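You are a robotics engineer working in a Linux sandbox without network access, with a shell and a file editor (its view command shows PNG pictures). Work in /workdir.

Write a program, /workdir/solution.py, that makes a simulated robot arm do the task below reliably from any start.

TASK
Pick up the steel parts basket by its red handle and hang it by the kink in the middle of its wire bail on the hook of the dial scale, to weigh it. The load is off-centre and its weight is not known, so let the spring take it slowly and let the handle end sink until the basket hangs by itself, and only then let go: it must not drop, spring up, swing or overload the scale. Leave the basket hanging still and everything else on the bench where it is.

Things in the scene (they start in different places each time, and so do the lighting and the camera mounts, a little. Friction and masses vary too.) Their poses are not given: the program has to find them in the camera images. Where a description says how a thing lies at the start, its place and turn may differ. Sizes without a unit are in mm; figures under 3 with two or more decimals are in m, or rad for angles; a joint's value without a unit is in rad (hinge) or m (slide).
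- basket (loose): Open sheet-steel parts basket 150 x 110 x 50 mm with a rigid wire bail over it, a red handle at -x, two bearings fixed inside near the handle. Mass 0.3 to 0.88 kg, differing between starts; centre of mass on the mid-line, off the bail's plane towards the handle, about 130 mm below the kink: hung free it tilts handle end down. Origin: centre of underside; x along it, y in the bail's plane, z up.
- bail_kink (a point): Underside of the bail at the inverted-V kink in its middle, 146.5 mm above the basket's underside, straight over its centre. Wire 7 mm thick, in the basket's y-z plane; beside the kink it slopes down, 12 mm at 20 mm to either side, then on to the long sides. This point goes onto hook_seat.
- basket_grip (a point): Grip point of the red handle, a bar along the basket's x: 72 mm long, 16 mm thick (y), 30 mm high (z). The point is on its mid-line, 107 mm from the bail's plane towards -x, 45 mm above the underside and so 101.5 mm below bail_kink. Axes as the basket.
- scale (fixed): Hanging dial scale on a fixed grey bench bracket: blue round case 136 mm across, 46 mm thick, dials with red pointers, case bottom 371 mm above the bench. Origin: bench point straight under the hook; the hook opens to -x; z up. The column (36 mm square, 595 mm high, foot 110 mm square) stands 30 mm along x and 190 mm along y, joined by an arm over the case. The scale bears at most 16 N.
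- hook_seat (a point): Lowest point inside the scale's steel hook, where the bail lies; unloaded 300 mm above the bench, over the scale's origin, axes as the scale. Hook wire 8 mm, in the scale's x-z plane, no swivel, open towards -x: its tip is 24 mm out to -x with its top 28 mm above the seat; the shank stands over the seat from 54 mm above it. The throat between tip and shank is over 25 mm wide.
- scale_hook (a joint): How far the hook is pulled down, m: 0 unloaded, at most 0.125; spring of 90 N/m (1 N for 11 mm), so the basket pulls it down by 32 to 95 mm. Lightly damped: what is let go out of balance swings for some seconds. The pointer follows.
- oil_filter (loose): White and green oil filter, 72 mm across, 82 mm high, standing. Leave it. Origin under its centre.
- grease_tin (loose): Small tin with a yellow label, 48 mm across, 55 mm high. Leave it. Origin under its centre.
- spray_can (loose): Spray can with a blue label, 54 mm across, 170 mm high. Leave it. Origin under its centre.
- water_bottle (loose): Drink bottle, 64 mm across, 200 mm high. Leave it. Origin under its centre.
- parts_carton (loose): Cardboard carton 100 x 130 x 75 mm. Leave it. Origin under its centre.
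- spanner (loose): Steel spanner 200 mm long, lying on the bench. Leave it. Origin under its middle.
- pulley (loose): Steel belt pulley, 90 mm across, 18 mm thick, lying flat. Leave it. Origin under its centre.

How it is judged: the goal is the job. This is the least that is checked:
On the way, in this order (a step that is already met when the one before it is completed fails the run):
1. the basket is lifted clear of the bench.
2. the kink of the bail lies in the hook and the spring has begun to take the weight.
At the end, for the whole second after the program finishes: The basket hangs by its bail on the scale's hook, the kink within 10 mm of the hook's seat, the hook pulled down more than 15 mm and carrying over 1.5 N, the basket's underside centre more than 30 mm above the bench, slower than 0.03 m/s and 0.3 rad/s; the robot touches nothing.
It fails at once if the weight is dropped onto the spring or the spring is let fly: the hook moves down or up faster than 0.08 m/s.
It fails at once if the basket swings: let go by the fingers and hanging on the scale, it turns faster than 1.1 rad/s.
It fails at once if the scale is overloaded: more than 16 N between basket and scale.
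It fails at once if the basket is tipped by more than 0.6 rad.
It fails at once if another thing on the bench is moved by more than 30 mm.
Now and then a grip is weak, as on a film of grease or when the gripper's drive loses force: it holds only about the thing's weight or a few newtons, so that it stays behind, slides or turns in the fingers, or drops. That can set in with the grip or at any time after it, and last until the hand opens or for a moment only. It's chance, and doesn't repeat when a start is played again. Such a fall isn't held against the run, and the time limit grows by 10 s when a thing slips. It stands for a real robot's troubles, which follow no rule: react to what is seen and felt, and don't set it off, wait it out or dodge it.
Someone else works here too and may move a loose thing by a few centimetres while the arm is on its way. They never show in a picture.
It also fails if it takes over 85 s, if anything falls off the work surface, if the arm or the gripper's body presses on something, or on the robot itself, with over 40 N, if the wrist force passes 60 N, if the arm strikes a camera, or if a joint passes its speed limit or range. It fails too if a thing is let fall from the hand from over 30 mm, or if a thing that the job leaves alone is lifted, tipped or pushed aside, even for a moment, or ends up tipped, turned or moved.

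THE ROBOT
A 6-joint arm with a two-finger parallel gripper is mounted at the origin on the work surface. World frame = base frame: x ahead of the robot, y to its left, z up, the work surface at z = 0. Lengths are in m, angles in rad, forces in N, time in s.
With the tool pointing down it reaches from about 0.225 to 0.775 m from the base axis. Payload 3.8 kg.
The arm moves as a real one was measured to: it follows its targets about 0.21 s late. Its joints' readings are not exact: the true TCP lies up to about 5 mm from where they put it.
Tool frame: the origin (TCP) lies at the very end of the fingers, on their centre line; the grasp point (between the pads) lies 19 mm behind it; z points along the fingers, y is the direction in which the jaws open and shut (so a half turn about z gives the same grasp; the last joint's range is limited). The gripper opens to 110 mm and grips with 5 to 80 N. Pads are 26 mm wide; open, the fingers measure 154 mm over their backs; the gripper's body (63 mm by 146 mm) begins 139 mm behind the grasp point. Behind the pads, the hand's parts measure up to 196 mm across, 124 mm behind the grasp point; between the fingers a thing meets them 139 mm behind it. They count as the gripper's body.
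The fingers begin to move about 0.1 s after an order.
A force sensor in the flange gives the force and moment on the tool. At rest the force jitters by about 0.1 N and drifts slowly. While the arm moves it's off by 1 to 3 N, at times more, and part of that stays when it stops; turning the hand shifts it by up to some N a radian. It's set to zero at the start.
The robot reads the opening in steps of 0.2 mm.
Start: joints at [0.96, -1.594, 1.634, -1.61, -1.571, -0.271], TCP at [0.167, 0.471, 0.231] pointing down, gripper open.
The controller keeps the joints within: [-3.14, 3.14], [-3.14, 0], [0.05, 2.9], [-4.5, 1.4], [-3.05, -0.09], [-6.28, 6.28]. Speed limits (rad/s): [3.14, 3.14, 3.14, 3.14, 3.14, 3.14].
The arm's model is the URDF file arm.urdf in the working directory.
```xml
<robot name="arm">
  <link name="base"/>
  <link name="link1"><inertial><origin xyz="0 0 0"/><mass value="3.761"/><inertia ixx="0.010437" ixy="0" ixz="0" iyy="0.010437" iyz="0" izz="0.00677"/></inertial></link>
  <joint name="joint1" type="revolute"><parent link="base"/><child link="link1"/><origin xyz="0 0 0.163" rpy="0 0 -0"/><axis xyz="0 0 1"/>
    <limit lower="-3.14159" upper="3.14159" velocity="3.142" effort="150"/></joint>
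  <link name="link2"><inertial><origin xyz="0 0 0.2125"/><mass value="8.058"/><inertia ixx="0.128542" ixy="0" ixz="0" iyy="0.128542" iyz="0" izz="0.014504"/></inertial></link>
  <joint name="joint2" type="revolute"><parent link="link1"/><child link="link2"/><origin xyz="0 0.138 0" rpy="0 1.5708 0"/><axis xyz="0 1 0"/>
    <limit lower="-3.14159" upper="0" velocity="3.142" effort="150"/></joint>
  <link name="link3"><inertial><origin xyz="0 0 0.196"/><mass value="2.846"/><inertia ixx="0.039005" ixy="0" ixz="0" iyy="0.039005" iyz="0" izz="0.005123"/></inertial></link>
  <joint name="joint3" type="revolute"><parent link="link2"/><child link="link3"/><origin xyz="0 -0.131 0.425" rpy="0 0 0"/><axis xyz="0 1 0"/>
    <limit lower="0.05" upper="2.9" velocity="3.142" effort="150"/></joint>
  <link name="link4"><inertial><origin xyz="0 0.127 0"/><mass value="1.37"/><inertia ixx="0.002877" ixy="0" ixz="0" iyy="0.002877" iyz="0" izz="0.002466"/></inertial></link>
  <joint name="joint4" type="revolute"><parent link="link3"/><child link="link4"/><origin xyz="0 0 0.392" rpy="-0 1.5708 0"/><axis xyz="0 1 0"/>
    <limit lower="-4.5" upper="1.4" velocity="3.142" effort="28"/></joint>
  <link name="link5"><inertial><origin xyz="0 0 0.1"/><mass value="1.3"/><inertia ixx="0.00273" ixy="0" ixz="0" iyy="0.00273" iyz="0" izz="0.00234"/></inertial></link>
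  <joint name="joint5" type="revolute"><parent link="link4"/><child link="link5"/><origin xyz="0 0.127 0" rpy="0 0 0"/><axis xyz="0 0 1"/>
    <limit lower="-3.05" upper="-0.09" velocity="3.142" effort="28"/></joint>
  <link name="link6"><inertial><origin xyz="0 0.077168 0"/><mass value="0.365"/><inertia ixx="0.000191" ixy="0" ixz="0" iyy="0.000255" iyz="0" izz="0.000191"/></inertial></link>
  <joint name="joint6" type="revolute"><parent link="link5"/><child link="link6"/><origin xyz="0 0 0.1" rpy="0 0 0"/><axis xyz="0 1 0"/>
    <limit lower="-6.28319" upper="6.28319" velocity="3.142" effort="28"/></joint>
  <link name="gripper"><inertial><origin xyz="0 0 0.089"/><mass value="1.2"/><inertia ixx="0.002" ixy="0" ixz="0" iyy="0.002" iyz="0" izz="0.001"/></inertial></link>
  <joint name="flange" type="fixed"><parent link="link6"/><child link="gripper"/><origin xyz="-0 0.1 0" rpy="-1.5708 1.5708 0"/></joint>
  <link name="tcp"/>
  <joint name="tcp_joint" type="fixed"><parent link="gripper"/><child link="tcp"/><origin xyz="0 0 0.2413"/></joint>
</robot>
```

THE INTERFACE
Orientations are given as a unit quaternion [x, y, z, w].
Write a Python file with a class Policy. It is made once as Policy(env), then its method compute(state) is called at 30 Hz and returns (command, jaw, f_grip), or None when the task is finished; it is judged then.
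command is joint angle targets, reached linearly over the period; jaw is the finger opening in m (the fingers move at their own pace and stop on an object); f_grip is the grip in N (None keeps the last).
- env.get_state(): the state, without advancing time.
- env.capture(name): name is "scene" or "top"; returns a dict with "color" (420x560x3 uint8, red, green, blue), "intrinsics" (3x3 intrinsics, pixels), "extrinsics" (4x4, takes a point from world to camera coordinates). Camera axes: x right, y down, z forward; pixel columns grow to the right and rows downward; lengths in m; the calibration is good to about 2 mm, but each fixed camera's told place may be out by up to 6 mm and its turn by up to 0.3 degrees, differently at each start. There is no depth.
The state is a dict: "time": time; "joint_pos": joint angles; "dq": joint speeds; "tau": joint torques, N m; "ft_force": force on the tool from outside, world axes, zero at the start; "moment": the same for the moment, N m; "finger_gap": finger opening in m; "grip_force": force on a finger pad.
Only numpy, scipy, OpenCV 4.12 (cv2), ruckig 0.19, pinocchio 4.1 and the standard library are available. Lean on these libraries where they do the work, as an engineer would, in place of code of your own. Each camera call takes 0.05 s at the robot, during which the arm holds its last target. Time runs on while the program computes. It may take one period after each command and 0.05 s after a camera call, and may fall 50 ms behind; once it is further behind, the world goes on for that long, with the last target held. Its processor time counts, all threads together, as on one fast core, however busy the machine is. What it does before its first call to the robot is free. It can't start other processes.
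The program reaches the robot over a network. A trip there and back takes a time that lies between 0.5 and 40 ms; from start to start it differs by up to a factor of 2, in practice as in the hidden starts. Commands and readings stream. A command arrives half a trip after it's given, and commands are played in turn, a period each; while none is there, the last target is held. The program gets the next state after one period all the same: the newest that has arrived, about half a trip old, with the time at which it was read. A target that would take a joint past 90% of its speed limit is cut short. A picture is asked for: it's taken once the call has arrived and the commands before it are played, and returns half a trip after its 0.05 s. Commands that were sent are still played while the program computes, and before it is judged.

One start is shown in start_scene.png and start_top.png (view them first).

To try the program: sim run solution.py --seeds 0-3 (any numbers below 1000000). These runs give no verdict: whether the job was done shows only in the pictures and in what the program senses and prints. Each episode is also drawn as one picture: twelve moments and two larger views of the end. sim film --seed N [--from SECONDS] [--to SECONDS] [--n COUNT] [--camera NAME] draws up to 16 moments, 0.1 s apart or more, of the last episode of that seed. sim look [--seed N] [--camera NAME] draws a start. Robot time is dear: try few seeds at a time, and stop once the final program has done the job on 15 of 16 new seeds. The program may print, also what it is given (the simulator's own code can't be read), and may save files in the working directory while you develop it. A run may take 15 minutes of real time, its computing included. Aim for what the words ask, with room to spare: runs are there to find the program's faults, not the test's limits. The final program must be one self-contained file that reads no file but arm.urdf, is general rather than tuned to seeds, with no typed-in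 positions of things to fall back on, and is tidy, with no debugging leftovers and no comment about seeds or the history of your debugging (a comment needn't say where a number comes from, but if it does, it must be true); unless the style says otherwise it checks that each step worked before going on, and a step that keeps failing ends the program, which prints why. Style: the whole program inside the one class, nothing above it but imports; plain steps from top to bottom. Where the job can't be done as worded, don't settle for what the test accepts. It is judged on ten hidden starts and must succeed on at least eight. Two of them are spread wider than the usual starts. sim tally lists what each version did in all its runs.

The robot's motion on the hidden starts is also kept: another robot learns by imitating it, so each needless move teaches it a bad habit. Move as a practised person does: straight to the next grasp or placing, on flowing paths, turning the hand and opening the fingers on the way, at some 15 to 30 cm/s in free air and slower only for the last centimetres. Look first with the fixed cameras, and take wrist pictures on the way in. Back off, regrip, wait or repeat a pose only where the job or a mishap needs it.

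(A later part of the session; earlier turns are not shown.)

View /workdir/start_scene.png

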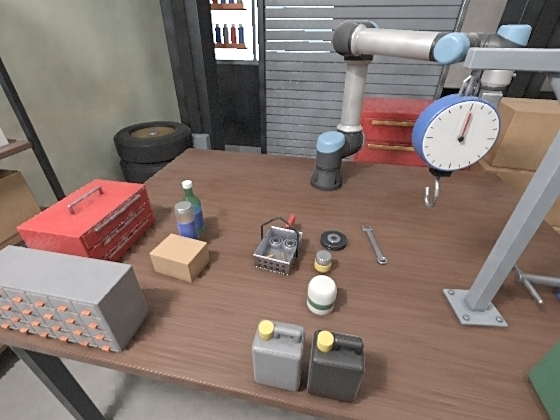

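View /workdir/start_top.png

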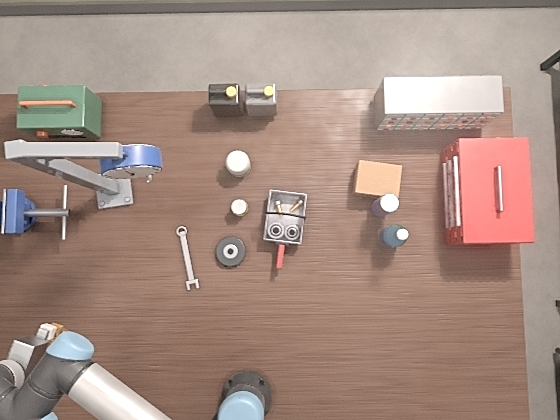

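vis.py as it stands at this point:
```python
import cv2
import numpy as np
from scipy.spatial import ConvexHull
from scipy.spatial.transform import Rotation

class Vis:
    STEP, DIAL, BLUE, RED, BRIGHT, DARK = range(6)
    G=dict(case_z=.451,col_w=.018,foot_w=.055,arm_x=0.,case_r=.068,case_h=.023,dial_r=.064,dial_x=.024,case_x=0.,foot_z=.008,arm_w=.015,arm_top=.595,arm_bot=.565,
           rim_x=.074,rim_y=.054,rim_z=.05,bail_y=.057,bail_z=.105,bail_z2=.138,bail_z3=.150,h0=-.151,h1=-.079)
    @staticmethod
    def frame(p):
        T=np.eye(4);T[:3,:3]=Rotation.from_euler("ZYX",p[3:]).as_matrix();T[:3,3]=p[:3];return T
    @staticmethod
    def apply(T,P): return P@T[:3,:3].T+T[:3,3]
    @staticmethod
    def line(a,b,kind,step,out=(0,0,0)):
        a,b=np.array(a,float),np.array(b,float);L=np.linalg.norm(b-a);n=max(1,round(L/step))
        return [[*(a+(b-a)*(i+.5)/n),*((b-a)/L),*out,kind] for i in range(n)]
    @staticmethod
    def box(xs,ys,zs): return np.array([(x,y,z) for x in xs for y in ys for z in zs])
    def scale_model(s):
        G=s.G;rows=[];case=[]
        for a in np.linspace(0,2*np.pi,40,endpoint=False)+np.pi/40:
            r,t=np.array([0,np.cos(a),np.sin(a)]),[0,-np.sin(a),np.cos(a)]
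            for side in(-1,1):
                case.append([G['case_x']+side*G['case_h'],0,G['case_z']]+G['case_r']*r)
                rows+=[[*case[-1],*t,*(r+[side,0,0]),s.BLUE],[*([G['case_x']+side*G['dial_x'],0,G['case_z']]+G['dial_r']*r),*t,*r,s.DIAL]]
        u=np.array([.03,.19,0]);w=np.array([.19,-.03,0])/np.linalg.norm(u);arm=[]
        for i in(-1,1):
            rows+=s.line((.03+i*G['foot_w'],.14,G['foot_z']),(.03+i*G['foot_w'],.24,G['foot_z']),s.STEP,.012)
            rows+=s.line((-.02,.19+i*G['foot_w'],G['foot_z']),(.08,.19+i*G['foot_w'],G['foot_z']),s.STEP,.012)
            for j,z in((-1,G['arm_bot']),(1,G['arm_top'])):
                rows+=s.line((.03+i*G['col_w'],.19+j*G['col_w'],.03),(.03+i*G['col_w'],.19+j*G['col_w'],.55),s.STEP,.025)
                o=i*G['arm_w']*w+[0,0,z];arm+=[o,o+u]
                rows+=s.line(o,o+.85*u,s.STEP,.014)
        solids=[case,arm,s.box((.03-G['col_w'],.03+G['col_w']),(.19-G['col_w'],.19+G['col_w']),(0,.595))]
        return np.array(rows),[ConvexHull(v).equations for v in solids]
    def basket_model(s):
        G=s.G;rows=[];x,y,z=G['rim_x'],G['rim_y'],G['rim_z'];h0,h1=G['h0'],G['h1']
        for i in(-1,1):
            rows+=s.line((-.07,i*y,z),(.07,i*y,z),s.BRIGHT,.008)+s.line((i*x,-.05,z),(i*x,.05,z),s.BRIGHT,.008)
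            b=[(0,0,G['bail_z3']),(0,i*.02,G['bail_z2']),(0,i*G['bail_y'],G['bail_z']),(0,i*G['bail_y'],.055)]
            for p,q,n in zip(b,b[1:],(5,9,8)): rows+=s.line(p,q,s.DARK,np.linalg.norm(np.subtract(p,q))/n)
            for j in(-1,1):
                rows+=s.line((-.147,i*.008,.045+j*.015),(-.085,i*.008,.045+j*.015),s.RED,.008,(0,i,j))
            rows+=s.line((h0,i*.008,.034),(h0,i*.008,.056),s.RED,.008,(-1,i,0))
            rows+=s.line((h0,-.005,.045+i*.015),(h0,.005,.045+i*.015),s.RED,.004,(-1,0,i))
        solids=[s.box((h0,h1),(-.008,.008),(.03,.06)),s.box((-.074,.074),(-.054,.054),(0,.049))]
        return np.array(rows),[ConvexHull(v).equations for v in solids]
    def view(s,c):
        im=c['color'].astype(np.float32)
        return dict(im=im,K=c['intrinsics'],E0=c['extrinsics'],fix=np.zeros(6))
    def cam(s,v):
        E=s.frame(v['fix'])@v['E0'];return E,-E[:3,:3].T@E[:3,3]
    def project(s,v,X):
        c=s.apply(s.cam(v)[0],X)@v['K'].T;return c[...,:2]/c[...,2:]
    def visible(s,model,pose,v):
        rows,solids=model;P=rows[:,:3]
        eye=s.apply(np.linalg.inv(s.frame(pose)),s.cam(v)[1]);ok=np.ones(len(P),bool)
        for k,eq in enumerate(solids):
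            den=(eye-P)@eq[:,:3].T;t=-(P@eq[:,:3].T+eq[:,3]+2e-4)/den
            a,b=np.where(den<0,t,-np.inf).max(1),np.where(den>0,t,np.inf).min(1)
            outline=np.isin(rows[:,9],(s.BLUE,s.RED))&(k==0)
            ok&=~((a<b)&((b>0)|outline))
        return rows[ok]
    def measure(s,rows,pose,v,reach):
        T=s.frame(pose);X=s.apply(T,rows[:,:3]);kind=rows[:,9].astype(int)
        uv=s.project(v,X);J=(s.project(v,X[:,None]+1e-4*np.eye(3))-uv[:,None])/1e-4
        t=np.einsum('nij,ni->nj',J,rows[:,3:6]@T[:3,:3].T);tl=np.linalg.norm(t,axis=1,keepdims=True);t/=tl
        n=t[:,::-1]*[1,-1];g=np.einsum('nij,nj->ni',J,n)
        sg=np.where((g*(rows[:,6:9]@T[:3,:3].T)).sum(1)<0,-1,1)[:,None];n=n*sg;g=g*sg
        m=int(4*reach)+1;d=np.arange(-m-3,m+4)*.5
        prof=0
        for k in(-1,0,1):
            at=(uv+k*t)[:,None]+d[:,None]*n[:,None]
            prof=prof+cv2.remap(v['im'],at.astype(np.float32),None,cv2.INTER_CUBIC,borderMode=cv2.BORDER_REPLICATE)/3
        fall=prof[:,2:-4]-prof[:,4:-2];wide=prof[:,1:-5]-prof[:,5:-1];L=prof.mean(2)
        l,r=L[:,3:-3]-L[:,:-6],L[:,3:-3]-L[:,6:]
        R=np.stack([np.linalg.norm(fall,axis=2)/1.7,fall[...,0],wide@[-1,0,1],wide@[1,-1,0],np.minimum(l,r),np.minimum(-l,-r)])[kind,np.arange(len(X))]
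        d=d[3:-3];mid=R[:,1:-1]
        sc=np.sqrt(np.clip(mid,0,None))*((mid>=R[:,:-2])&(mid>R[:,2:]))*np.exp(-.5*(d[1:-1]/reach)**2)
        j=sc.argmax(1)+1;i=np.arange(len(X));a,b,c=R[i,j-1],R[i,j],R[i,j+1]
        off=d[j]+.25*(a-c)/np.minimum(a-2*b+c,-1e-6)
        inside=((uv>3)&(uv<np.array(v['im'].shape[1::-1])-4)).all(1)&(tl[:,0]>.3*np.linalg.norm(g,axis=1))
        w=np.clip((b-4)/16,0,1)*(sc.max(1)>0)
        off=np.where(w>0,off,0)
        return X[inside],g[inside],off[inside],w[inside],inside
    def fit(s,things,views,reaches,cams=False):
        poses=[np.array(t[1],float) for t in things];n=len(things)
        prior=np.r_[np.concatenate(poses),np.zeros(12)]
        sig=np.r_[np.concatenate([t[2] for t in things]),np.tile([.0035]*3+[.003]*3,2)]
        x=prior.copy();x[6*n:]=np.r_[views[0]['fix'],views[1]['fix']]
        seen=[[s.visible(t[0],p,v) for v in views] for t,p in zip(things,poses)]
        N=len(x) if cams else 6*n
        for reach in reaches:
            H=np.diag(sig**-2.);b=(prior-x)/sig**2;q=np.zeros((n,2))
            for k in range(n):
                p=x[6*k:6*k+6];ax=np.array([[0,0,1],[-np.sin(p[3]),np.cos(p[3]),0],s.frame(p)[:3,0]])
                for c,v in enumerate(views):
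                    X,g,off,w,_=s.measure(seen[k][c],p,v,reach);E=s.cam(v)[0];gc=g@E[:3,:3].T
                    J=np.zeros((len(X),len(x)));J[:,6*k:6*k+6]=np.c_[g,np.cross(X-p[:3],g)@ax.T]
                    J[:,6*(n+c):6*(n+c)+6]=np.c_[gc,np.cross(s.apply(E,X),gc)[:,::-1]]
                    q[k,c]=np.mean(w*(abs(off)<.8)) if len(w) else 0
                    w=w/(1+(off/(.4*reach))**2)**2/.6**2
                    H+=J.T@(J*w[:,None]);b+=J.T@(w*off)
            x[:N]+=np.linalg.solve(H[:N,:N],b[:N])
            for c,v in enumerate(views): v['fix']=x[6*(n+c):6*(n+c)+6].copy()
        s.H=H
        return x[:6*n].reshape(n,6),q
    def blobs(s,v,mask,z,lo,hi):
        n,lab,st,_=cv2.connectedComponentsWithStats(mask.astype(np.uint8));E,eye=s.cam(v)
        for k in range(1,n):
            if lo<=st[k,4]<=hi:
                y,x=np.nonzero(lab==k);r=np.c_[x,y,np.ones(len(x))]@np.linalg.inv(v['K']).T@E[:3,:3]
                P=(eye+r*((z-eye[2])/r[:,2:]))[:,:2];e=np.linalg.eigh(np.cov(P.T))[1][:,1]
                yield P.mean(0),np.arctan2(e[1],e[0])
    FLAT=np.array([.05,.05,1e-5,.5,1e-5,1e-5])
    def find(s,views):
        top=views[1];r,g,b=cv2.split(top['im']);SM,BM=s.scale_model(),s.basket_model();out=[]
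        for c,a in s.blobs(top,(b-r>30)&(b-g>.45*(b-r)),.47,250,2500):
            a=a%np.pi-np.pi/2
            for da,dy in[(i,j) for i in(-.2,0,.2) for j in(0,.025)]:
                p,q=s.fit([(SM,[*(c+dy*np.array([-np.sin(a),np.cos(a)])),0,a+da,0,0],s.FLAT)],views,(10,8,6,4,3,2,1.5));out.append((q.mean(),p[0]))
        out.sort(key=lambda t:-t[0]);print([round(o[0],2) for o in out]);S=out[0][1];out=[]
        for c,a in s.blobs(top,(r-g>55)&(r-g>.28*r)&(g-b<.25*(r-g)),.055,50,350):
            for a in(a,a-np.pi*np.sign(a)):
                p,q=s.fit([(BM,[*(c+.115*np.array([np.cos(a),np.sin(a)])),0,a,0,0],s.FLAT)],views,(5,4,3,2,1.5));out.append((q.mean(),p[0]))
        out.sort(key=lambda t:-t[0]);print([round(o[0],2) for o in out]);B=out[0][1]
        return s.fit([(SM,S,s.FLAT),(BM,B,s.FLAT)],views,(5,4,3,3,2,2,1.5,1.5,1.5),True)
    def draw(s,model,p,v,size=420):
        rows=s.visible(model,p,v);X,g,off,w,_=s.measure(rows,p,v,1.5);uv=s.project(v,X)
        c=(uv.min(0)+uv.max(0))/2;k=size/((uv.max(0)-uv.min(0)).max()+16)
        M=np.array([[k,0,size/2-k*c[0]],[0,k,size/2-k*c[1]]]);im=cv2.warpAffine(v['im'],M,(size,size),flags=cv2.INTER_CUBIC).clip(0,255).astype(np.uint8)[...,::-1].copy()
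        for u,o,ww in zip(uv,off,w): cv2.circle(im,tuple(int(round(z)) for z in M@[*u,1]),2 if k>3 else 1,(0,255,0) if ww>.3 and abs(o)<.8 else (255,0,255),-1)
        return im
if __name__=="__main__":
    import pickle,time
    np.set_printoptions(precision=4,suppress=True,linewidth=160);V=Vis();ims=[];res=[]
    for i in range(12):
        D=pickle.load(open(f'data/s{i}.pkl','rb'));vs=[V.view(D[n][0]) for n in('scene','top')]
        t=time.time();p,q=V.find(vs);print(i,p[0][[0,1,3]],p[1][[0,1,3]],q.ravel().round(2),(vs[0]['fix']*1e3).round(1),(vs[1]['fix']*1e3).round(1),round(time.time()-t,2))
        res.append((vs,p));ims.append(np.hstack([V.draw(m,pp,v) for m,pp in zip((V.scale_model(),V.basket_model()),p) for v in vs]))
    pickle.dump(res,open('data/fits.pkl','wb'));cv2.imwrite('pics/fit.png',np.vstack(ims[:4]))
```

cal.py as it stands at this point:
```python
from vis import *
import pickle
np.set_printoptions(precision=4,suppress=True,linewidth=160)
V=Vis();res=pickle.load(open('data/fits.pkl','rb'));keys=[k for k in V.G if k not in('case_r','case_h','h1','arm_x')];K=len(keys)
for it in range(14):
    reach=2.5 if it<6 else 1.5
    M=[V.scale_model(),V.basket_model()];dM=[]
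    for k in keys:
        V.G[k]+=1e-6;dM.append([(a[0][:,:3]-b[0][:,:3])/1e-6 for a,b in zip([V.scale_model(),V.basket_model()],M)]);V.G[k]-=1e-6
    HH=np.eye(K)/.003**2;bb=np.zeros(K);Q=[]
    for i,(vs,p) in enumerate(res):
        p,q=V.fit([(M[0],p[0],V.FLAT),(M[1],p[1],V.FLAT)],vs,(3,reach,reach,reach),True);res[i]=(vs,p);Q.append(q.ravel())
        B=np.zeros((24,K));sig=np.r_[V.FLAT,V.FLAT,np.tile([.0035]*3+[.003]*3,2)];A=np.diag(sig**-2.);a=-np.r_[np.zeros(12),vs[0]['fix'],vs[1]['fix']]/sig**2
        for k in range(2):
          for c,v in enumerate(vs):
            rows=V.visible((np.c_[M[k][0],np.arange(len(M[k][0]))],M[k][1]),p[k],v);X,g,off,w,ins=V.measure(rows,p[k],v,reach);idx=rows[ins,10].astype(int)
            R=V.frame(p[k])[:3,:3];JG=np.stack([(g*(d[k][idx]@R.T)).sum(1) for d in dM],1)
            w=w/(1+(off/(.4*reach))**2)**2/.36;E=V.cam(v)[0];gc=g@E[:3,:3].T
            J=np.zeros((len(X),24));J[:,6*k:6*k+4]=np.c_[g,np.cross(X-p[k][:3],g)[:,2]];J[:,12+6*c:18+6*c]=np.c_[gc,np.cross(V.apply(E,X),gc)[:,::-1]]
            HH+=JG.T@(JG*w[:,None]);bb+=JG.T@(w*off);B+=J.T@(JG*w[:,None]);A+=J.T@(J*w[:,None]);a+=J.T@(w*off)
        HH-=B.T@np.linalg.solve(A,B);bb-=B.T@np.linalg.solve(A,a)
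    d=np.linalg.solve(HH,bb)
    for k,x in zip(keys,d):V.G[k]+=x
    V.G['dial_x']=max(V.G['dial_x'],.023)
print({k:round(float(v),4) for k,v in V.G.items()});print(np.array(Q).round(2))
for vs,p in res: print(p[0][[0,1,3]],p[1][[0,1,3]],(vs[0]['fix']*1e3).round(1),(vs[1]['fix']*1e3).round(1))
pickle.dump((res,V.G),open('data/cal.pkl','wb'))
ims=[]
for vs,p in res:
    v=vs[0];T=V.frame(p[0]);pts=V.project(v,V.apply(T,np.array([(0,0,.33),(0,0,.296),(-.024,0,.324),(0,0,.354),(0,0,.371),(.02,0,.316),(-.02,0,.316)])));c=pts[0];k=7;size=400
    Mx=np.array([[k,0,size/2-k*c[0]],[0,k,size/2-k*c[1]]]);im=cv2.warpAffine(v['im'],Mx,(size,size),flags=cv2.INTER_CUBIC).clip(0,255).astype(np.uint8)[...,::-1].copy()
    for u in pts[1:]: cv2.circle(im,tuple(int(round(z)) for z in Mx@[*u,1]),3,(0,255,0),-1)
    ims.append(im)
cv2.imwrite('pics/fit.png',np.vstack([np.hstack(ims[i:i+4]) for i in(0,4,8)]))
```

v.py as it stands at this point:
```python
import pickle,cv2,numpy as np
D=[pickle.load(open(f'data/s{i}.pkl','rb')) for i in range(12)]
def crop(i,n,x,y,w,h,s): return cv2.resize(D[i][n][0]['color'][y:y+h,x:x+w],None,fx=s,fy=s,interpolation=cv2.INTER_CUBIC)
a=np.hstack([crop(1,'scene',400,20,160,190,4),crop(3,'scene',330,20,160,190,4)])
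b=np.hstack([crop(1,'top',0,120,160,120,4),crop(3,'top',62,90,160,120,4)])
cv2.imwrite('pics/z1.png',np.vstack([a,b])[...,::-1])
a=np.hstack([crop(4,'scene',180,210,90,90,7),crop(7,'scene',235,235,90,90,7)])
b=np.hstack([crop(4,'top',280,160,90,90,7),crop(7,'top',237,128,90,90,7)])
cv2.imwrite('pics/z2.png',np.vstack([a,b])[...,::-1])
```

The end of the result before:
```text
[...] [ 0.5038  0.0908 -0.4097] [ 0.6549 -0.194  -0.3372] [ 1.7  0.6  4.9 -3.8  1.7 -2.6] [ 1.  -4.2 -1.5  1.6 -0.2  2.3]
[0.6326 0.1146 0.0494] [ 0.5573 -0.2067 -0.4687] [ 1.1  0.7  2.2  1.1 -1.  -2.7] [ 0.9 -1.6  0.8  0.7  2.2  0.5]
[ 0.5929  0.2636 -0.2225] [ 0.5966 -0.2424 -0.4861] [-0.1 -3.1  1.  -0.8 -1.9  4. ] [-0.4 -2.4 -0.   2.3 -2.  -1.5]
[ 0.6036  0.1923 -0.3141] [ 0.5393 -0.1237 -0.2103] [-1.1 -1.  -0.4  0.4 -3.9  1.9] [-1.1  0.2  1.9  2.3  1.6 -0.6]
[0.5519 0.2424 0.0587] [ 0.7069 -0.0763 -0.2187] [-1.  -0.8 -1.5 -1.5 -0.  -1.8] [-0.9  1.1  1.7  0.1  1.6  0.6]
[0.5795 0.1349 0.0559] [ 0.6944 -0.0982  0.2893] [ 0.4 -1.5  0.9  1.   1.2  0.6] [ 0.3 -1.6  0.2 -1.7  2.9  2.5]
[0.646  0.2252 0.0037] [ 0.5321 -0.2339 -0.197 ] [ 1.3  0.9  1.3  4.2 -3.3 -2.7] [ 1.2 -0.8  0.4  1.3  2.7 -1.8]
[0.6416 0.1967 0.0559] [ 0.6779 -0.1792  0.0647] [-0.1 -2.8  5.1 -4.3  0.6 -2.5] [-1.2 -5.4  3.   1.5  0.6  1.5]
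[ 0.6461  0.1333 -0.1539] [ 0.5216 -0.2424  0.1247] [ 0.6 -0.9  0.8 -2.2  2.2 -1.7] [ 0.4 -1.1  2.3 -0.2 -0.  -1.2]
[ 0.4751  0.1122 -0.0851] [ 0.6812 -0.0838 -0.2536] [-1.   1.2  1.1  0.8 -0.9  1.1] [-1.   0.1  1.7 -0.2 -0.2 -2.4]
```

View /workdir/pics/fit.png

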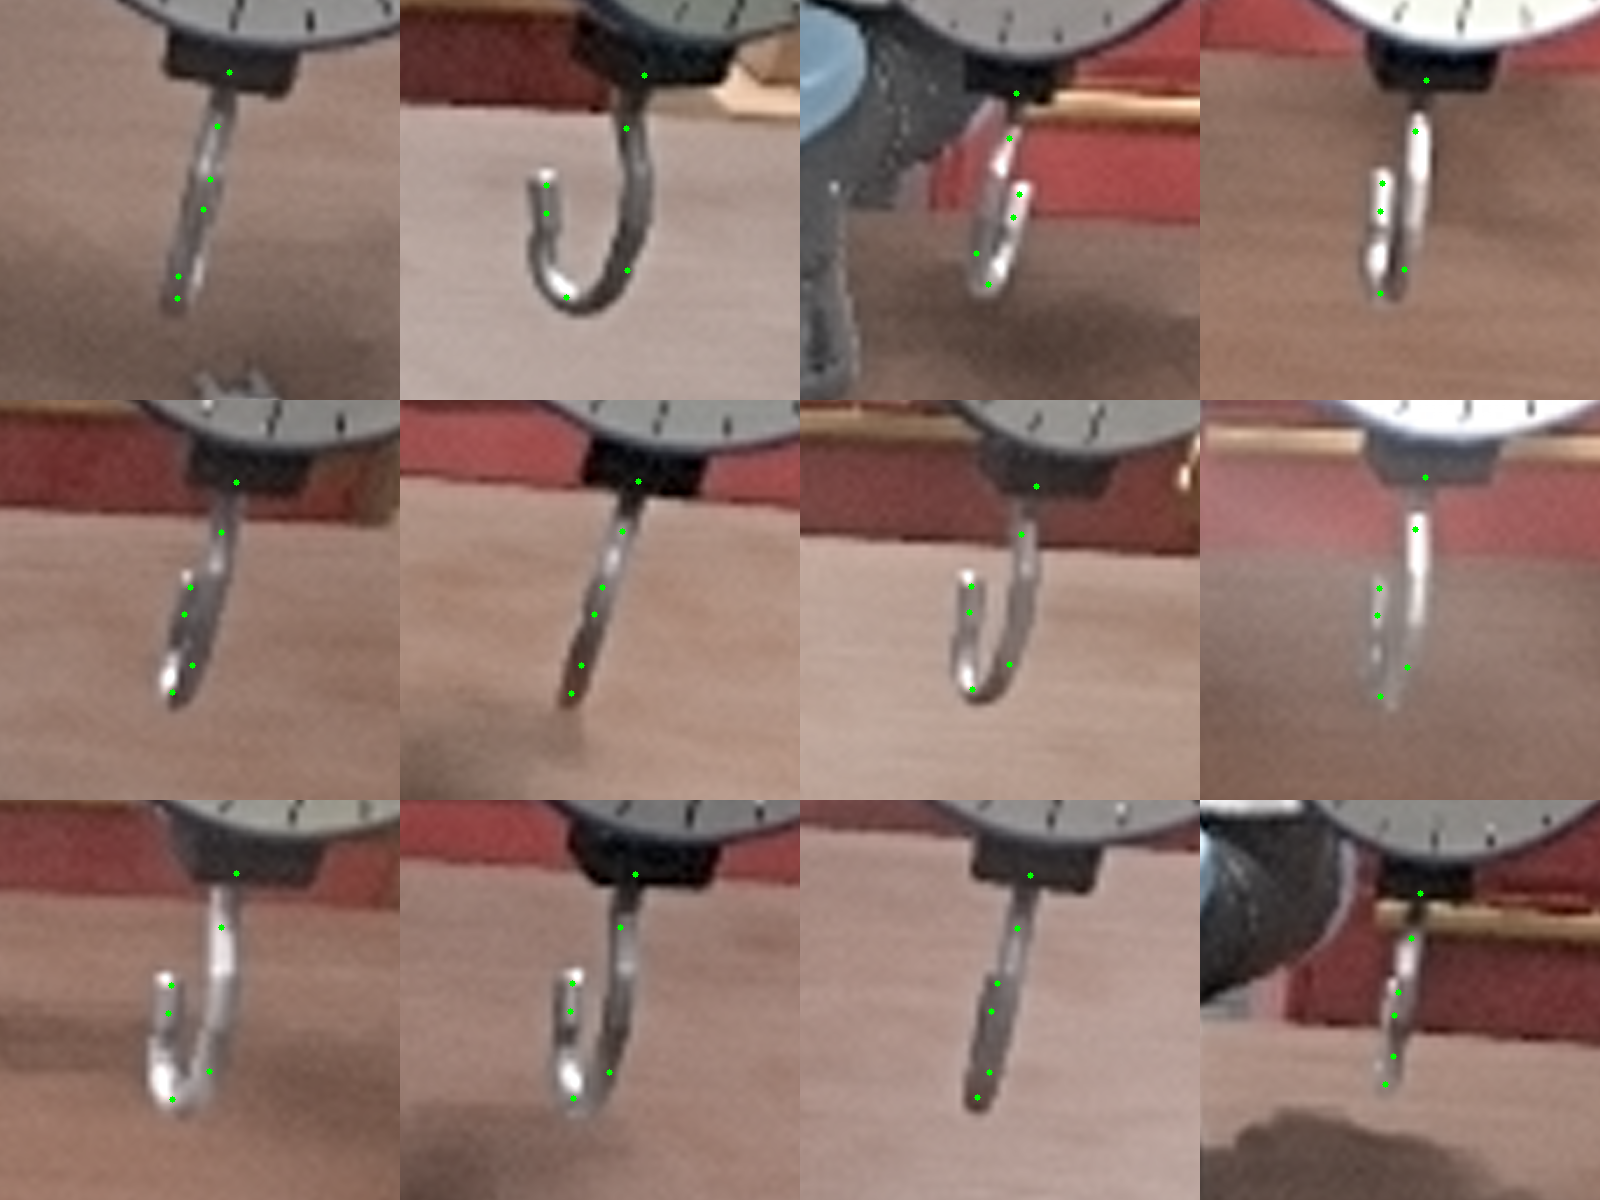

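```bash
cd /workdir; cat > p_head.py <<'E'
import cv2
import numpy as np
import pinocchio as pin
import ruckig
from scipy.interpolate import BSpline
from scipy.spatial import ConvexHull
from scipy.spatial.transform import Rotation


class Policy:
    """Hangs the parts basket on the dial scale.

    A pose is [x, y, z, yaw, pitch, roll]. The basket's pose is that of the kink in its bail.
    The hand's pose is that of the grasp point, with the axes of the basket that it holds.
    """

    DT = 1 / 30
    KINK_HEIGHT = 0.1465
    GRIP = np.array([-0.107, 0, -0.1015, 0, 0, 0])      # the hand's pose, seen from the kink
    SEAT_HEIGHT = 0.300
    SPRING = 90.0
    JAW_OPEN = 0.055
    STEP, DIAL, BLUE, RED, BRIGHT, DARK = range(6)      # how an edge or a wire shows in a picture
    ON_BENCH = np.array([0.05, 0.05, 1e-5, 0.5, 1e-5, 1e-5])    # how far a fit may alter a pose
    IN_HAND = np.array([0.008, 0.008, 0.008, 0.015, 0.04, 0.01])

    def __init__(self, env):
        self.arm = pin.buildModelFromUrdf("arm.urdf")
        self.arm_data = self.arm.createData()
        self.tcp = self.arm.getFrameId("tcp")
        self.scale_model = self.make_scale_model()
        self.basket_model = self.make_basket_model()
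        self.camera_fix = {"scene": np.zeros(6), "top": np.zeros(6)}
        self.env = env
        self.state = env.get_state()
        self.q = np.array(self.state["joint_pos"])
        self.tcp_to_hand = np.diag([1.0, -1, -1, 1])
        self.jaw, self.grip = self.state["finger_gap"], 20.0
        self.steps = self.job()

    def compute(self, state):
        self.state = state
        try:
            next(self.steps)
        except StopIteration:
            return None
        except RuntimeError as reason:
            print("Stopped:", reason)
            return None
        return self.q.copy(), self.jaw, self.grip

E
cat > p_tail.py <<'E'
    # ------------------------------------------------------------------ motion

    def hand_at(self, q):
        """The hand's 4x4 frame for the joint angles q."""
        pin.framesForwardKinematics(self.arm, self.arm_data, np.asarray(q))
        return self.arm_data.oMf[self.tcp].homogeneous @ self.tcp_to_hand

    def command(self, hand):
        """Set the joint targets that put the hand at a 4x4 frame close to its last one."""
        goal = pin.SE3(hand @ np.linalg.inv(self.tcp_to_hand))
        q = self.q.copy()
        for _ in range(4):
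            pin.framesForwardKinematics(self.arm, self.arm_data, q)
            error = pin.log6(self.arm_data.oMf[self.tcp].actInv(goal)).vector
            jacobian = pin.computeFrameJacobian(self.arm, self.arm_data, q, self.tcp)
            q += np.linalg.lstsq(jacobian, error, rcond=1e-4)[0]
        room = np.minimum(q - self.arm.lowerPositionLimit, self.arm.upperPositionLimit - q)
        if room.min() < 0.02 or np.abs(q - self.q).max() > 2.6 * self.DT:
            raise RuntimeError("the path leaves the arm's reach")
        self.q = q

    def curve(self, corners):
        """Hand poses from the present one to the last of corners, rounding off the others."""
        corners = np.array([self.pose_of(self.hand_at(self.q)), *corners])
        corners[:, 3] = np.unwrap(corners[:, 3])
        degree = min(3, len(corners) - 1)
        knots = np.r_[[0] * degree, np.linspace(0, 1, len(corners) - degree + 1), [1] * degree]
        return BSpline(knots, corners, degree)(np.linspace(0, 1, 400))

    def move(self, corners, speed, enter=0.0, leave=0.0, stop=lambda: False):
        """Follow the curve through corners. Brakes and returns False once stop() holds."""
        poses = self.curve(corners)
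        steps = np.diff(poses, axis=0) * [1, 1, 1, 0.15, 0.15, 0.15]
        along = np.r_[0, np.cumsum(np.linalg.norm(steps, axis=1))]
        timing, now, then = ruckig.Ruckig(1, self.DT), ruckig.InputParameter(1), ruckig.OutputParameter(1)
        now.current_position, now.current_velocity = [0], [enter]
        now.target_position, now.target_velocity = [along[-1]], [leave]
        now.max_velocity, now.max_acceleration, now.max_jerk = [speed], [0.6], [3.0]
        arrived, result = True, ruckig.Result.Working
        while result == ruckig.Result.Working:
            if arrived and stop():
                arrived = False
                now.control_interface, now.target_velocity = ruckig.ControlInterface.Velocity, [0]
                now.max_acceleration, now.max_jerk = [1.5], [15.0]
            result = timing.update(now, then)
            then.pass_to_input(now)
            self.command(self.frame([np.interp(then.new_position[0], along, c) for c in poses.T]))
            yield
        return arrived

    def round_the_scale(self, corners, free, loaded):
        """Draw the corner numbered free back from the scale until hand and load pass clear of it."""
        ours = [(0, y, z, 0.085) for y in (-0.055, 0.055) for z in (0.06, 0.16)]
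        ours += [(0, 0, 0.24, 0.09), (0, 0, 0.33, 0.11)]
        if loaded:
            ours += [(0.107, y, 0.07, 0.035) for y in (-0.045, 0.045)]
            ours += [(0.15, y, -0.03, 0.05) for y in (-0.03, 0.03)]
        theirs = [(0, y, z, 0.04) for y in (-0.035, 0.035) for z in (0.425, 0.485)]
        theirs += [(-0.005, 0, 0.32, 0.03)]
        theirs += [(0.03 * s, 0.19 * s, 0.58, 0.03) for s in np.linspace(0, 1, 5)]
        theirs += [(0.03, 0.19, z, 0.035) for z in np.arange(0.05, 0.56, 0.05)]
        ours, theirs = np.array(ours), np.array(theirs)         # balls: x, y, z, radius
        centres = self.apply(self.frame(self.scale), theirs[:, :3])
        options = []
        for pull in np.arange(0, 0.31, 0.03):
            option = np.array(corners)
            option[free, :3] -= pull * self.frame(self.scale)[:3, 0]
            path = self.curve(option)[::10]
            balls = self.apply(self.frame(path), ours[:, :3])
            gaps = np.linalg.norm(balls[:, :, None] - centres, axis=3) - ours[:, 3:] - theirs[:, 3]
            gaps = np.minimum(gaps.min(axis=(1, 2)), np.hypot(*path.T[:2]) - 0.25)
            options.append((0.02 * pull - np.minimum(gaps, 0).sum(), option))
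        return min(options, key=lambda option: option[0])[1]

    def wait(self, seconds):
        for _ in range(round(seconds / self.DT)):
            yield

    # ------------------------------------------------------------------ vision

    def make_scale_model(self):
        """Edge points (place, direction, outward side, kind) and the solids that may hide them."""
        points, case, beam = [], [], []
        for angle in np.linspace(0, 2 * np.pi, 40, endpoint=False) + np.pi / 40:
            out, along = np.array([0, np.cos(angle), np.sin(angle)]), [0, -np.sin(angle), np.cos(angle)]
            for side in (-1, 1):
                centre = np.array([side * 0.023, 0, 0.455])
                case.append(centre + 0.068 * out)
                points.append([*case[-1], *along, *(out + [side, 0, 0]), self.BLUE])
                points.append([*(centre + 0.0636 * out), *along, *out, self.DIAL])
        column = np.array([0.03, 0.19, 0])
        across = np.cross(column, [0, 0, 1]) / np.linalg.norm(column)
        for i in (-1, 1):
            points += self.edge(column + [i * 0.055, -0.05, 0.008], column + [i * 0.055, 0.05, 0.008], 8)
            points += self.edge(column + [-0.05, i * 0.055, 0.008], column + [0.05, i * 0.055, 0.008], 8)
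            for j, height in ((-1, 0.5677), (1, 0.5964)):
                corner = column + [i * 0.0171, j * 0.0171, 0]
                points += self.edge(corner + [0, 0, 0.03], corner + [0, 0, 0.55], 21)
                end = i * 0.0144 * across + [0, 0, height]
                points += self.edge(end, end + 0.85 * column, 12)
                beam += [end, end + column]
        solids = [case, beam, self.box((0.0129, 0.0471), (0.1729, 0.2071), (0, 0.595))]
        return np.array(points), [ConvexHull(solid).equations for solid in solids]

    def make_basket_model(self):
        """The same for the basket's rim, bail and handle."""
        points = []
        for i in (-1, 1):
            points += self.edge((-0.07, i * 0.0547, 0.05), (0.07, i * 0.0547, 0.05), 18, self.BRIGHT)
            points += self.edge((i * 0.0747, -0.05, 0.05), (i * 0.0747, 0.05, 0.05), 12, self.BRIGHT)
            bail = [(0, 0, 0.149), (0, i * 0.02, 0.1375), (0, i * 0.059, 0.103), (0, i * 0.059, 0.055)]
            for a, b, count in zip(bail, bail[1:], (5, 9, 8)):
                points += self.edge(a, b, count, self.DARK)
            y, z = i * 0.008, 0.045 + i * 0.015
            points += self.edge((-0.15, y, 0.03), (-0.088, y, 0.03), 8, self.RED, (0, i, -1))
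            points += self.edge((-0.15, y, 0.06), (-0.088, y, 0.06), 8, self.RED, (0, i, 1))
            points += self.edge((-0.156, y, 0.034), (-0.156, y, 0.056), 3, self.RED, (-1, i, 0))
            points += self.edge((-0.156, -0.005, z), (-0.156, 0.005, z), 2, self.RED, (-1, 0, i))
        solids = [self.box((-0.156, -0.084), (-0.008, 0.008), (0.03, 0.06)),
                  self.box((-0.074, 0.074), (-0.054, 0.054), (0, 0.049))]
        points, kink = np.array(points), [0, 0, self.KINK_HEIGHT]
        points[:, :3] -= kink
        return points, [ConvexHull(solid - kink).equations for solid in solids]

    def edge(self, a, b, count, kind=STEP, out=(0, 0, 0)):
        span = np.subtract(b, a)
        along = span / np.linalg.norm(span)
        return [[*(a + span * (i + 0.5) / count), *along, *out, kind] for i in range(count)]

    def look(self, names=("scene", "top")):
        views = [dict(self.env.capture(name), name=name) for name in names]
        for view in views:
            view["color"] = view["color"].astype(np.float32)
        return views

    def world_to_camera(self, view):
        return self.frame(self.camera_fix[view["name"]]) @ view["extrinsics"]

    def project(self, view, points):
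        matrix = view["intrinsics"] @ self.world_to_camera(view)[:3]
        rays = (points.reshape(-1, 3) @ matrix[:, :3].T + matrix[:, 3]).reshape(points.shape)
        return rays[..., :2] / rays[..., 2:]

    def patches(self, view, mask, height, least, most):
        """Centre and direction, laid at a height, of each patch of least to most pixels in mask."""
        _, labels, stats, _ = cv2.connectedComponentsWithStats(mask.astype(np.uint8))
        camera = np.linalg.inv(self.world_to_camera(view))
        for label in np.flatnonzero((stats[:, 4] >= least) & (stats[:, 4] <= most)):
            v, u = np.nonzero(labels == label)
            rays = np.c_[u, v, np.ones(len(u))] @ np.linalg.inv(view["intrinsics"]).T @ camera[:3, :3].T
            spots = camera[:2, 3] + rays[:, :2] * (height - camera[2, 3]) / rays[:, 2:]
            axis = np.linalg.eigh(np.cov(spots.T))[1][:, 1]
            yield spots.mean(axis=0), np.arctan2(axis[1], axis[0])

    def visible(self, model, pose, view):
        """The points that the thing itself doesn't hide; of its coloured part, only the outline."""
        points, solids = model
        eye = np.linalg.inv(self.world_to_camera(view) @ self.frame(pose))[:3, 3]
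        outline = np.isin(points[:, 9], (self.BLUE, self.RED))
        seen = np.ones(len(points), bool)
        for number, planes in enumerate(solids):
            rate = (eye - points[:, :3]) @ planes[:, :3].T
            crossing = -(points[:, :3] @ planes[:, :3].T + planes[:, 3] + 2e-4) / rate
            enters = np.where(rate < 0, crossing, -np.inf).max(axis=1)
            leaves = np.where(rate > 0, crossing, np.inf).min(axis=1)
            seen &= ~((enters < leaves) & ((leaves > 0) | (outline & (number == 0))))
        return points[seen]

    @staticmethod
    def contrast(kinds, inner, middle, outer):
        """How strongly the colours across each point (last axis but one) show its kind of edge."""
        grey = np.float32([1, 1, 1]) / 3
        tests = (lambda a, b, c: np.abs(a - c) @ grey,
                 lambda a, b, c: (a - c)[..., 0],
                 lambda a, b, c: (a - c) @ np.float32([-1, 0, 1]),
                 lambda a, b, c: (a - c) @ np.float32([1, -1, 0]),
                 lambda a, b, c: np.minimum((b - a) @ grey, (b - c) @ grey),
                 lambda a, b, c: np.minimum((a - b) @ grey, (c - b) @ grey))
        result = np.zeros(middle.shape[:2])
        for kind, test in enumerate(tests):
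            these = kinds == kind
            result[:, these] = test(inner[:, these], middle[:, these], outer[:, these])
        return result

    def search(self, model, poses, views):
        """A rough score for each of many poses of a thing."""
        frames, scores = self.frame(poses), np.zeros(len(poses))
        for view in views:
            points = self.visible(model, poses.mean(axis=0), view)[::3]
            picture = cv2.GaussianBlur(view["color"], (0, 0), 1.0)
            pixels = self.project(view, self.apply(frames, points[:, :3])).astype(np.float32)
            ahead = self.project(view, self.apply(frames, points[:, :3] + 0.002 * points[:, 3:6]))
            across = (ahead.astype(np.float32) - pixels)[..., ::-1] * np.float32([1, -1])
            across *= 2.5 / (np.hypot(across[..., :1], across[..., 1:]) + 1e-6)
            mid = len(poses) // 2
            out = self.project(view, self.apply(frames[mid], points[:, :3] + 0.002 * points[:, 6:9]))
            across[:, ((out - pixels[mid]) * across[mid]).sum(axis=1) < 0] *= -1
            colours = [cv2.remap(picture, pixels + k * across, None, cv2.INTER_LINEAR,
                                 borderMode=cv2.BORDER_REPLICATE) for k in (-1, 0, 1)]
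            scores += np.clip(self.contrast(points[:, 9], *colours) / 30, 0, 1).mean(axis=1)
        return scores

    def match(self, points, pose, view, reach):
        """Look about reach pixels across each point for its edge.

        Returns the points' places, their pixels per metre across the edge, the pixels by which
        they miss it, and how clear it is from 0 to 1.
        """
        frame = self.frame(pose)
        places = self.apply(frame, points[:, :3])
        pixels = self.project(view, places)
        rates = (self.project(view, places[:, None] + 1e-4 * np.eye(3)) - pixels[:, None]) / 1e-4
        along = np.einsum("nij,ni->nj", rates, points[:, 3:6] @ frame[:3, :3].T)
        length = np.linalg.norm(along, axis=1)
        along /= length[:, None]
        across = along[:, ::-1] * [1, -1]
        across[np.einsum("nij,ni,nj->n", rates, points[:, 6:9] @ frame[:3, :3].T, across) < 0] *= -1
        slopes = np.einsum("nij,nj->ni", rates, across)

        shifts = 0.5 * np.arange(-int(4 * reach) - 4, int(4 * reach) + 5)
        lines = pixels + shifts[:, None, None] * across
        colours = sum(cv2.remap(view["color"], (lines + k * along).astype(np.float32), None,
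                                cv2.INTER_CUBIC, borderMode=cv2.BORDER_REPLICATE) for k in (-1, 0, 1)) / 3
        sharp = points[:, 9:] <= self.DIAL
        strength = self.contrast(points[:, 9], np.where(sharp, colours[2:-4], colours[:-6]),
                                 colours[3:-3], np.where(sharp, colours[4:-2], colours[6:]))
        before, here, after, shifts = strength[:-2], strength[1:-1], strength[2:], shifts[4:-4]
        peaks = np.where((here >= before) & (here > after), np.maximum(here, 0), 0)
        row = (np.sqrt(peaks) * np.exp(-0.5 * (shifts[:, None] / reach) ** 2)).argmax(axis=0)
        best = row, np.arange(len(row))
        bend = np.minimum(before[best] - 2 * here[best] + after[best], -1e-6)
        misses = shifts[row] + np.clip(0.25 * (before[best] - after[best]) / bend, -0.25, 0.25)
        clarity = np.clip((peaks[best] - 4) / 16, 0, 1)

        size = np.array(view["color"].shape[1::-1])
        keep = ((pixels > 3) & (pixels < size - 4)).all(axis=1) & (length > 0.3 * np.linalg.norm(slopes, axis=1))
        return places[keep], slopes[keep], misses[keep], clarity[keep]

    def fit(self, things, views, reaches=(3, 2, 1.5, 1.5), fix_cameras=False):
        """Fit each (model, pose, leeway) to the views, and the cameras' own poses too if asked.

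        Returns for each thing its pose and the share of its points that lie on their edges.
        """
        guess = np.array([pose for _, pose, _ in things] + [np.zeros(6)] * len(views))
        leeway = np.ravel([leeway for _, _, leeway in things] + [[0.0035] * 3 + [0.003] * 3] * len(views))
        unknowns = guess.size if fix_cameras else 6 * len(things)
        seen = [[self.visible(model, pose, view) for view in views] for model, pose, _ in things]
        poses, shares = guess.copy(), np.zeros((len(things), len(views)))
        for reach in reaches:
            normal, pull = np.diag(leeway ** -2), (guess - poses).ravel() / leeway ** 2
            for k, c in np.ndindex(shares.shape):
                pose, camera = poses[k], self.world_to_camera(views[c])
                places, slopes, misses, clarity = self.match(seen[k][c], pose, views[c], reach)
                axes = np.array([[0, 0, 1], [-np.sin(pose[3]), np.cos(pose[3]), 0], self.frame(pose)[:3, 0]])
                rows = np.zeros((len(places), len(poses), 6))
                rows[:, k] = np.c_[slopes, np.cross(places - pose[:3], slopes) @ axes.T]
                slopes = slopes @ camera[:3, :3].T
                rows[:, len(things) + c] = np.c_[slopes, np.cross(self.apply(camera, places), slopes)[:, ::-1]]
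                rows = rows.reshape(len(places), poses.size)
                weights = clarity / (0.6 * (1 + (misses / (0.4 * reach)) ** 2)) ** 2
                normal += rows.T @ (rows * weights[:, None])
                pull += rows.T @ (weights * misses)
                shares[k, c] = clarity[np.abs(misses) < 0.8].sum() / max(len(misses), 30)
            poses.flat[:unknowns] += np.linalg.solve(normal[:unknowns, :unknowns], pull[:unknowns])
            if fix_cameras:
                self.camera_fix = {view["name"]: fix for view, fix in zip(views, poses[len(things):])}
        return list(zip(poses, shares.mean(axis=1)))

    def locate(self, model, guesses, views, span, turn):
        """The best fit of a thing on the bench within span and turn of any of the guesses."""
        shifts, turns = (np.linspace(-size, size, 2 * round(size / step) + 1)
                         for size, step in ((span, 0.006), (turn, 0.06)))
        grid = np.stack(np.meshgrid(shifts, shifts, 0, turns, 0, 0), axis=-1).reshape(-1, 6)
        starts = []
        for guess in guesses:
            scores = self.search(model, guess + grid, views)
            starts += [(scores[i], guess + grid[i]) for i in np.argsort(-scores)[:3]]
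        starts.sort(key=lambda start: -start[0])
        fits = [self.fit([(model, pose, self.ON_BENCH)], views, (4, 3, 2))[0] for _, pose in starts[:3]]
        return max(fits, key=lambda fit: fit[1], default=(None, 0))

    def scale_guesses(self, top):
        red, green, blue = cv2.split(top["color"])
        mask = (blue - red > 25) & (blue - green > 0.45 * (blue - red))
        return [np.array([*centre, 0, angle % np.pi - np.pi / 2, 0, 0])
                for centre, angle in self.patches(top, mask, 0.48, 200, 3000) if np.hypot(*centre) < 0.95]

    def basket_guesses(self, top):
        red, green, blue = cv2.split(top["color"])
        redness = cv2.morphologyEx(red - green, cv2.MORPH_TOPHAT, np.ones((15, 15), np.uint8))
        mask = (redness > 28) & (green - blue < 0.3 * (red - green))
        return [self.offset([*centre, self.KINK_HEIGHT, yaw, 0, 0], [0.12, 0, 0, 0, 0, 0])
                for centre, angle in self.patches(top, mask, 0.055, 60, 400) if np.hypot(*centre) < 0.8
                for yaw in (angle, angle - np.copysign(np.pi, angle))]

    # ------------------------------------------------------------------ geometry

    @staticmethod
    def frame(pose):
        """The 4x4 frame of a pose, or the frames of many."""
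        pose = np.asarray(pose, float)
        frame = np.tile(np.eye(4), pose.shape[:-1] + (1, 1))
        frame[..., :3, :3] = Rotation.from_euler("ZYX", pose[..., 3:]).as_matrix()
        frame[..., :3, 3] = pose[..., :3]
        return frame

    @staticmethod
    def pose_of(frame):
        return np.r_[frame[:3, 3], pin.rpy.matrixToRpy(frame[:3, :3].copy())[::-1]]

    def offset(self, pose, relative):
        return self.pose_of(self.frame(pose) @ self.frame(relative))

    @staticmethod
    def apply(frame, points):
        return points @ np.swapaxes(frame[..., :3, :3], -1, -2) + frame[..., None, :3, 3]

    @staticmethod
    def box(xs, ys, zs):
        return np.array([(x, y, z) for x in xs for y in ys for z in zs])
E
cat > p_survey.py <<'E'
    def survey(self):
        """Find the scale and the basket, and by them bring the two cameras into agreement."""
        views = self.look()
        scale, _ = self.locate(self.scale_model, self.scale_guesses(views[1]), views, 0.036, 0.36)
        basket, _ = self.locate(self.basket_model, self.basket_guesses(views[1]), views, 0.018, 0.12)
        if scale is None or basket is None:
            raise RuntimeError("the scale or the basket's handle is not in view")
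        things = [(self.scale_model, scale, self.ON_BENCH), (self.basket_model, basket, self.ON_BENCH)]
        fits = self.fit(things, views, (6, 5, 4, 3, 3, 2, 2, 1.5, 1.5), fix_cameras=True)
        if min(share for _, share in fits) < 0.5:
            raise RuntimeError("the scale or the basket can't be made out")
        return fits[0][0], fits[1][0]

E
cat > t_vis.py <<'E'
import pickle,time,glob,sys,numpy as np,cv2
cv2.setNumThreads(1)
from solution import Policy
np.set_printoptions(precision=4,suppress=True,linewidth=160)
class Env:
    def __init__(s,d):s.d=d
    def get_state(s):return s.d['state']
    def capture(s,n):return s.d[n][0]
class P(Policy):
    def fit(s,*a,**k):
        r=super().fit(*a,**k);s.qq.append([round(float(x[1]),2) for x in r]);return r
res,_=pickle.load(open('data/cal.pkl','rb'))
for i in range(12):
    p=P(Env(pickle.load(open(f'data/s{i}.pkl','rb'))));p.qq=[];t=time.process_time();a,b=p.survey()
    print(i,(a-res[i][1][0])[[0,1,3]],(b-res[i][1][1])[[0,1,3]],p.qq,round(time.process_time()-t,2))
E
cat > p_job.py <<'E'
    def job(self):
        self.scale, basket = self.survey()
        if (self.hand_at(self.q)[:3, 0] @ self.frame(basket)[:3, 0]) < 0:
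            self.tcp_to_hand = np.diag([-1.0, 1, -1, 1])
        up = np.array([0, 0, 1., 0, 0, 0])
        grasp = self.offset(basket, self.GRIP)
        start = self.pose_of(self.hand_at(self.q))
        self.mark("go", start, grasp)
        self.jaw = self.JAW_OPEN
        above = grasp + .15 * up
        yield from self.move(self.round_the_scale([(start + above) / 2, above, grasp + .06 * up], 0, False), .3, leave=.04)
        b2, sh = self.fit([(self.basket_model, basket, self.ON_BENCH)], self.look(["scene"]))[0]
        self.mark("relook", b2 - basket, sh)
        grasp = self.offset(b2, self.GRIP)
        yield from self.move([grasp], .1, enter=.04)
        yield from self.wait(1.0)
        self.mark("close")
        self.jaw, self.grip = 0, 80
        yield from self.wait(1.0)
        self.mark("lift")
        held = np.linalg.inv(self.frame(self.GRIP))
        gate = self.offset(self.scale, [-.07, 0, .338, 0, 0, 0]); g = self.offset(gate, self.GRIP)
        mid = (grasp + g) / 2; mid[2] = g[2]
        yield from self.move(self.round_the_scale([grasp + .08 * up, grasp + .17 * up, mid, g], 2, True), .25)
        self.mark("gate")
        yield from self.wait(1.5)
        hand = self.hand_at(self.state["joint_pos"]); guess = self.pose_of(hand @ held)
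        b, sh = self.fit([(self.basket_model, guess, self.IN_HAND)], self.look(), (5, 4, 3, 2, 1.5, 1.5))[0]
        self.mark("inhand", b - guess, sh)
        held = np.linalg.inv(hand) @ self.frame(b); grip = self.pose_of(np.linalg.inv(held))
        W = -self.state["ft_force"][2]
        at = lambda x, z, p=0: self.offset(self.offset(self.scale, [x, 0, z, 0, p, 0]), grip)
        yield from self.move([at(-.045, .338), at(-.015, .338), at(0, .338), at(0, .308)], .08)
        yield from self.wait(1)
        self.mark("lower")
        yield from self.move([at(0, .3 - W / 90)], .03)
        yield from self.wait(1)
        self.mark("tilt")
        for p in (-.1, -.2, -.3, -.2):
            yield from self.move([at(0, .3 - W / 90, p)], .03)
            yield from self.wait(1)
            hand = self.hand_at(self.state["joint_pos"]); guess = self.pose_of(hand @ held)
            b, sh = self.fit([(self.basket_model, guess, self.IN_HAND)], self.look())[0]
            self.mark("p", b - guess, sh)
        self.grip = 5
        yield from self.wait(1.5)
        self.mark("open")
        g0 = self.state["finger_gap"]
        for j in np.linspace(g0 - .002, g0 + .003, 90):
            self.jaw = j
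            yield
        self.jaw = .05
        yield from self.wait(3)
        b, sh = self.fit([(self.basket_model, guess, self.IN_HAND * 3)], self.look(), (7, 6, 5, 4, 3, 2, 1.5, 1.5))[0]
        self.mark("end", self.pose_of(np.linalg.inv(self.frame(self.scale)) @ self.frame(b)), W, sh)

E
cat > p_dbg.py <<'E'


import pickle
np.set_printoptions(precision=4, suppress=True, linewidth=170)
Base = Policy
class Policy(Base):
    def __init__(s, env):
        s.log, s.marks, s.pics, s.key = [], [], [], None
        super().__init__(env)
    def mark(s, name, *a):
        s.marks.append((s.state["time"], name)); print("%.2f" % s.state["time"], name, *a)
    def look(s, *a):
        v = super().look(*a)
        if s.key is None:
            s.key = "%08d" % int(abs(v[1]['extrinsics'][0, 3]) * 1e8 % 1e8); print("KEY", s.key)
        s.pics.append((s.state["time"], [dict(x, color=x["color"].astype(np.uint8)) for x in v])); return v
    def compute(s, st):
        r = super().compute(st)
        s.log.append(dict(st, q=s.q.copy(), jaw=s.jaw, grip=s.grip, hand=s.hand_at(st["joint_pos"])))
        if r is None or len(s.log) % 15 == 0:
            with open(f"/workdir/data/r_{s.key}.pkl", "ab" if len(s.log) > 15 else "wb") as f:
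                n = getattr(s, "n", 0); pickle.dump((s.log[n:], s.marks, s.pics, getattr(s, "scale", None), s.camera_fix), f); s.n = len(s.log); s.pics = []
        return r
E
cat > go.sh <<'E'
cat p_head.py p_job.py p_survey.py p_tail.py > dev0.py; grep -v 'self.mark(' dev0.py > solution.py; cat dev0.py p_dbg.py $2 > dev.py
[ -z "$1" ] && exit
sim run dev.py --seeds $1 | tee run.log
awk '/^seed/{s=$2;sub(":","",s)} /KEY/{system("mv data/r_"$2".pkl data/run"s".pkl")}' run.log
E
bash go.sh; OMP_NUM_THREADS=1 python3 t_vis.py
```

```text
0 [ 0.0001  0.0003 -0.0015] [0.0006 0.0001 0.0013] [[0.51], [0.38], [0.39], [0.7], [0.72], [0.55], [0.86, 0.91]] 0.45
1 [ 0.0001 -0.0002 -0.0013] [ 0.0005  0.0004 -0.0003] [[0.44], [0.56], [0.38], [0.48], [0.37], [0.37], [0.84, 0.87]] 0.37
2 [-0.0003 -0.0005 -0.0022] [-0.0001 -0.0006  0.0022] [[0.53], [0.42], [0.64], [0.64], [0.6], [0.61], [0.77, 0.94]] 0.42
3 [ 0.0002 -0.0002 -0.0007] [ 0.0004  0.0001 -0.0002] [[0.68], [0.66], [0.64], [0.66], [0.61], [0.69], [0.83, 0.88]] 0.41
4 [ 0.0001 -0.0001 -0.0004] [0.0001 0.0003 0.0043] [[0.54], [0.4], [0.39], [0.51], [0.54], [0.5], [0.85, 0.9]] 0.41
5 [ 0.     -0.0003 -0.0003] [ 0.0001  0.     -0.0006] [[0.56], [0.58], [0.55], [0.74], [0.71], [0.67], [0.83, 0.91]] 0.44
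6 [ 0.0001 -0.0004 -0.0026] [ 0.0007 -0.0002  0.0002] [[0.7], [0.58], [0.7], [0.9], [0.9], [0.9], [0.78, 0.89]] 0.4
7 [ 0.0001 -0.0001 -0.001 ] [ 0.0005  0.0001 -0.0006] [[0.58], [0.4], [0.46], [0.45], [0.32], [0.35], [0.83, 0.84]] 0.42
8 [ 0.     -0.0004 -0.0015] [ 0.0006 -0.0001 -0.0025] [[0.48], [0.52], [0.5], [0.63], [0.57], [0.59], [0.83, 0.89]] 0.42
9 [ 0.     -0.0003 -0.001 ] [0.0003 0.0001 0.0011] [[0.51], [0.39], [0.56], [0.7], [0.63], [0.67], [0.87, 0.91]] 0.39
10 [-0.0002 -0.0007 -0.0017] [ 0.0006 -0.0004 -0.0005] [[0.73], [0.71], [0.72], [0.88], [0.9], [0.89], [0.84, 0.93]] 0.42
11 [ 0.0003 -0.      0.002 ] [-0.0001  0.0002 -0.0001] [[0.7], [0.55], [0.72], [0.7], [0.71], [0.75], [0.78, 0.94]] 0.41
```

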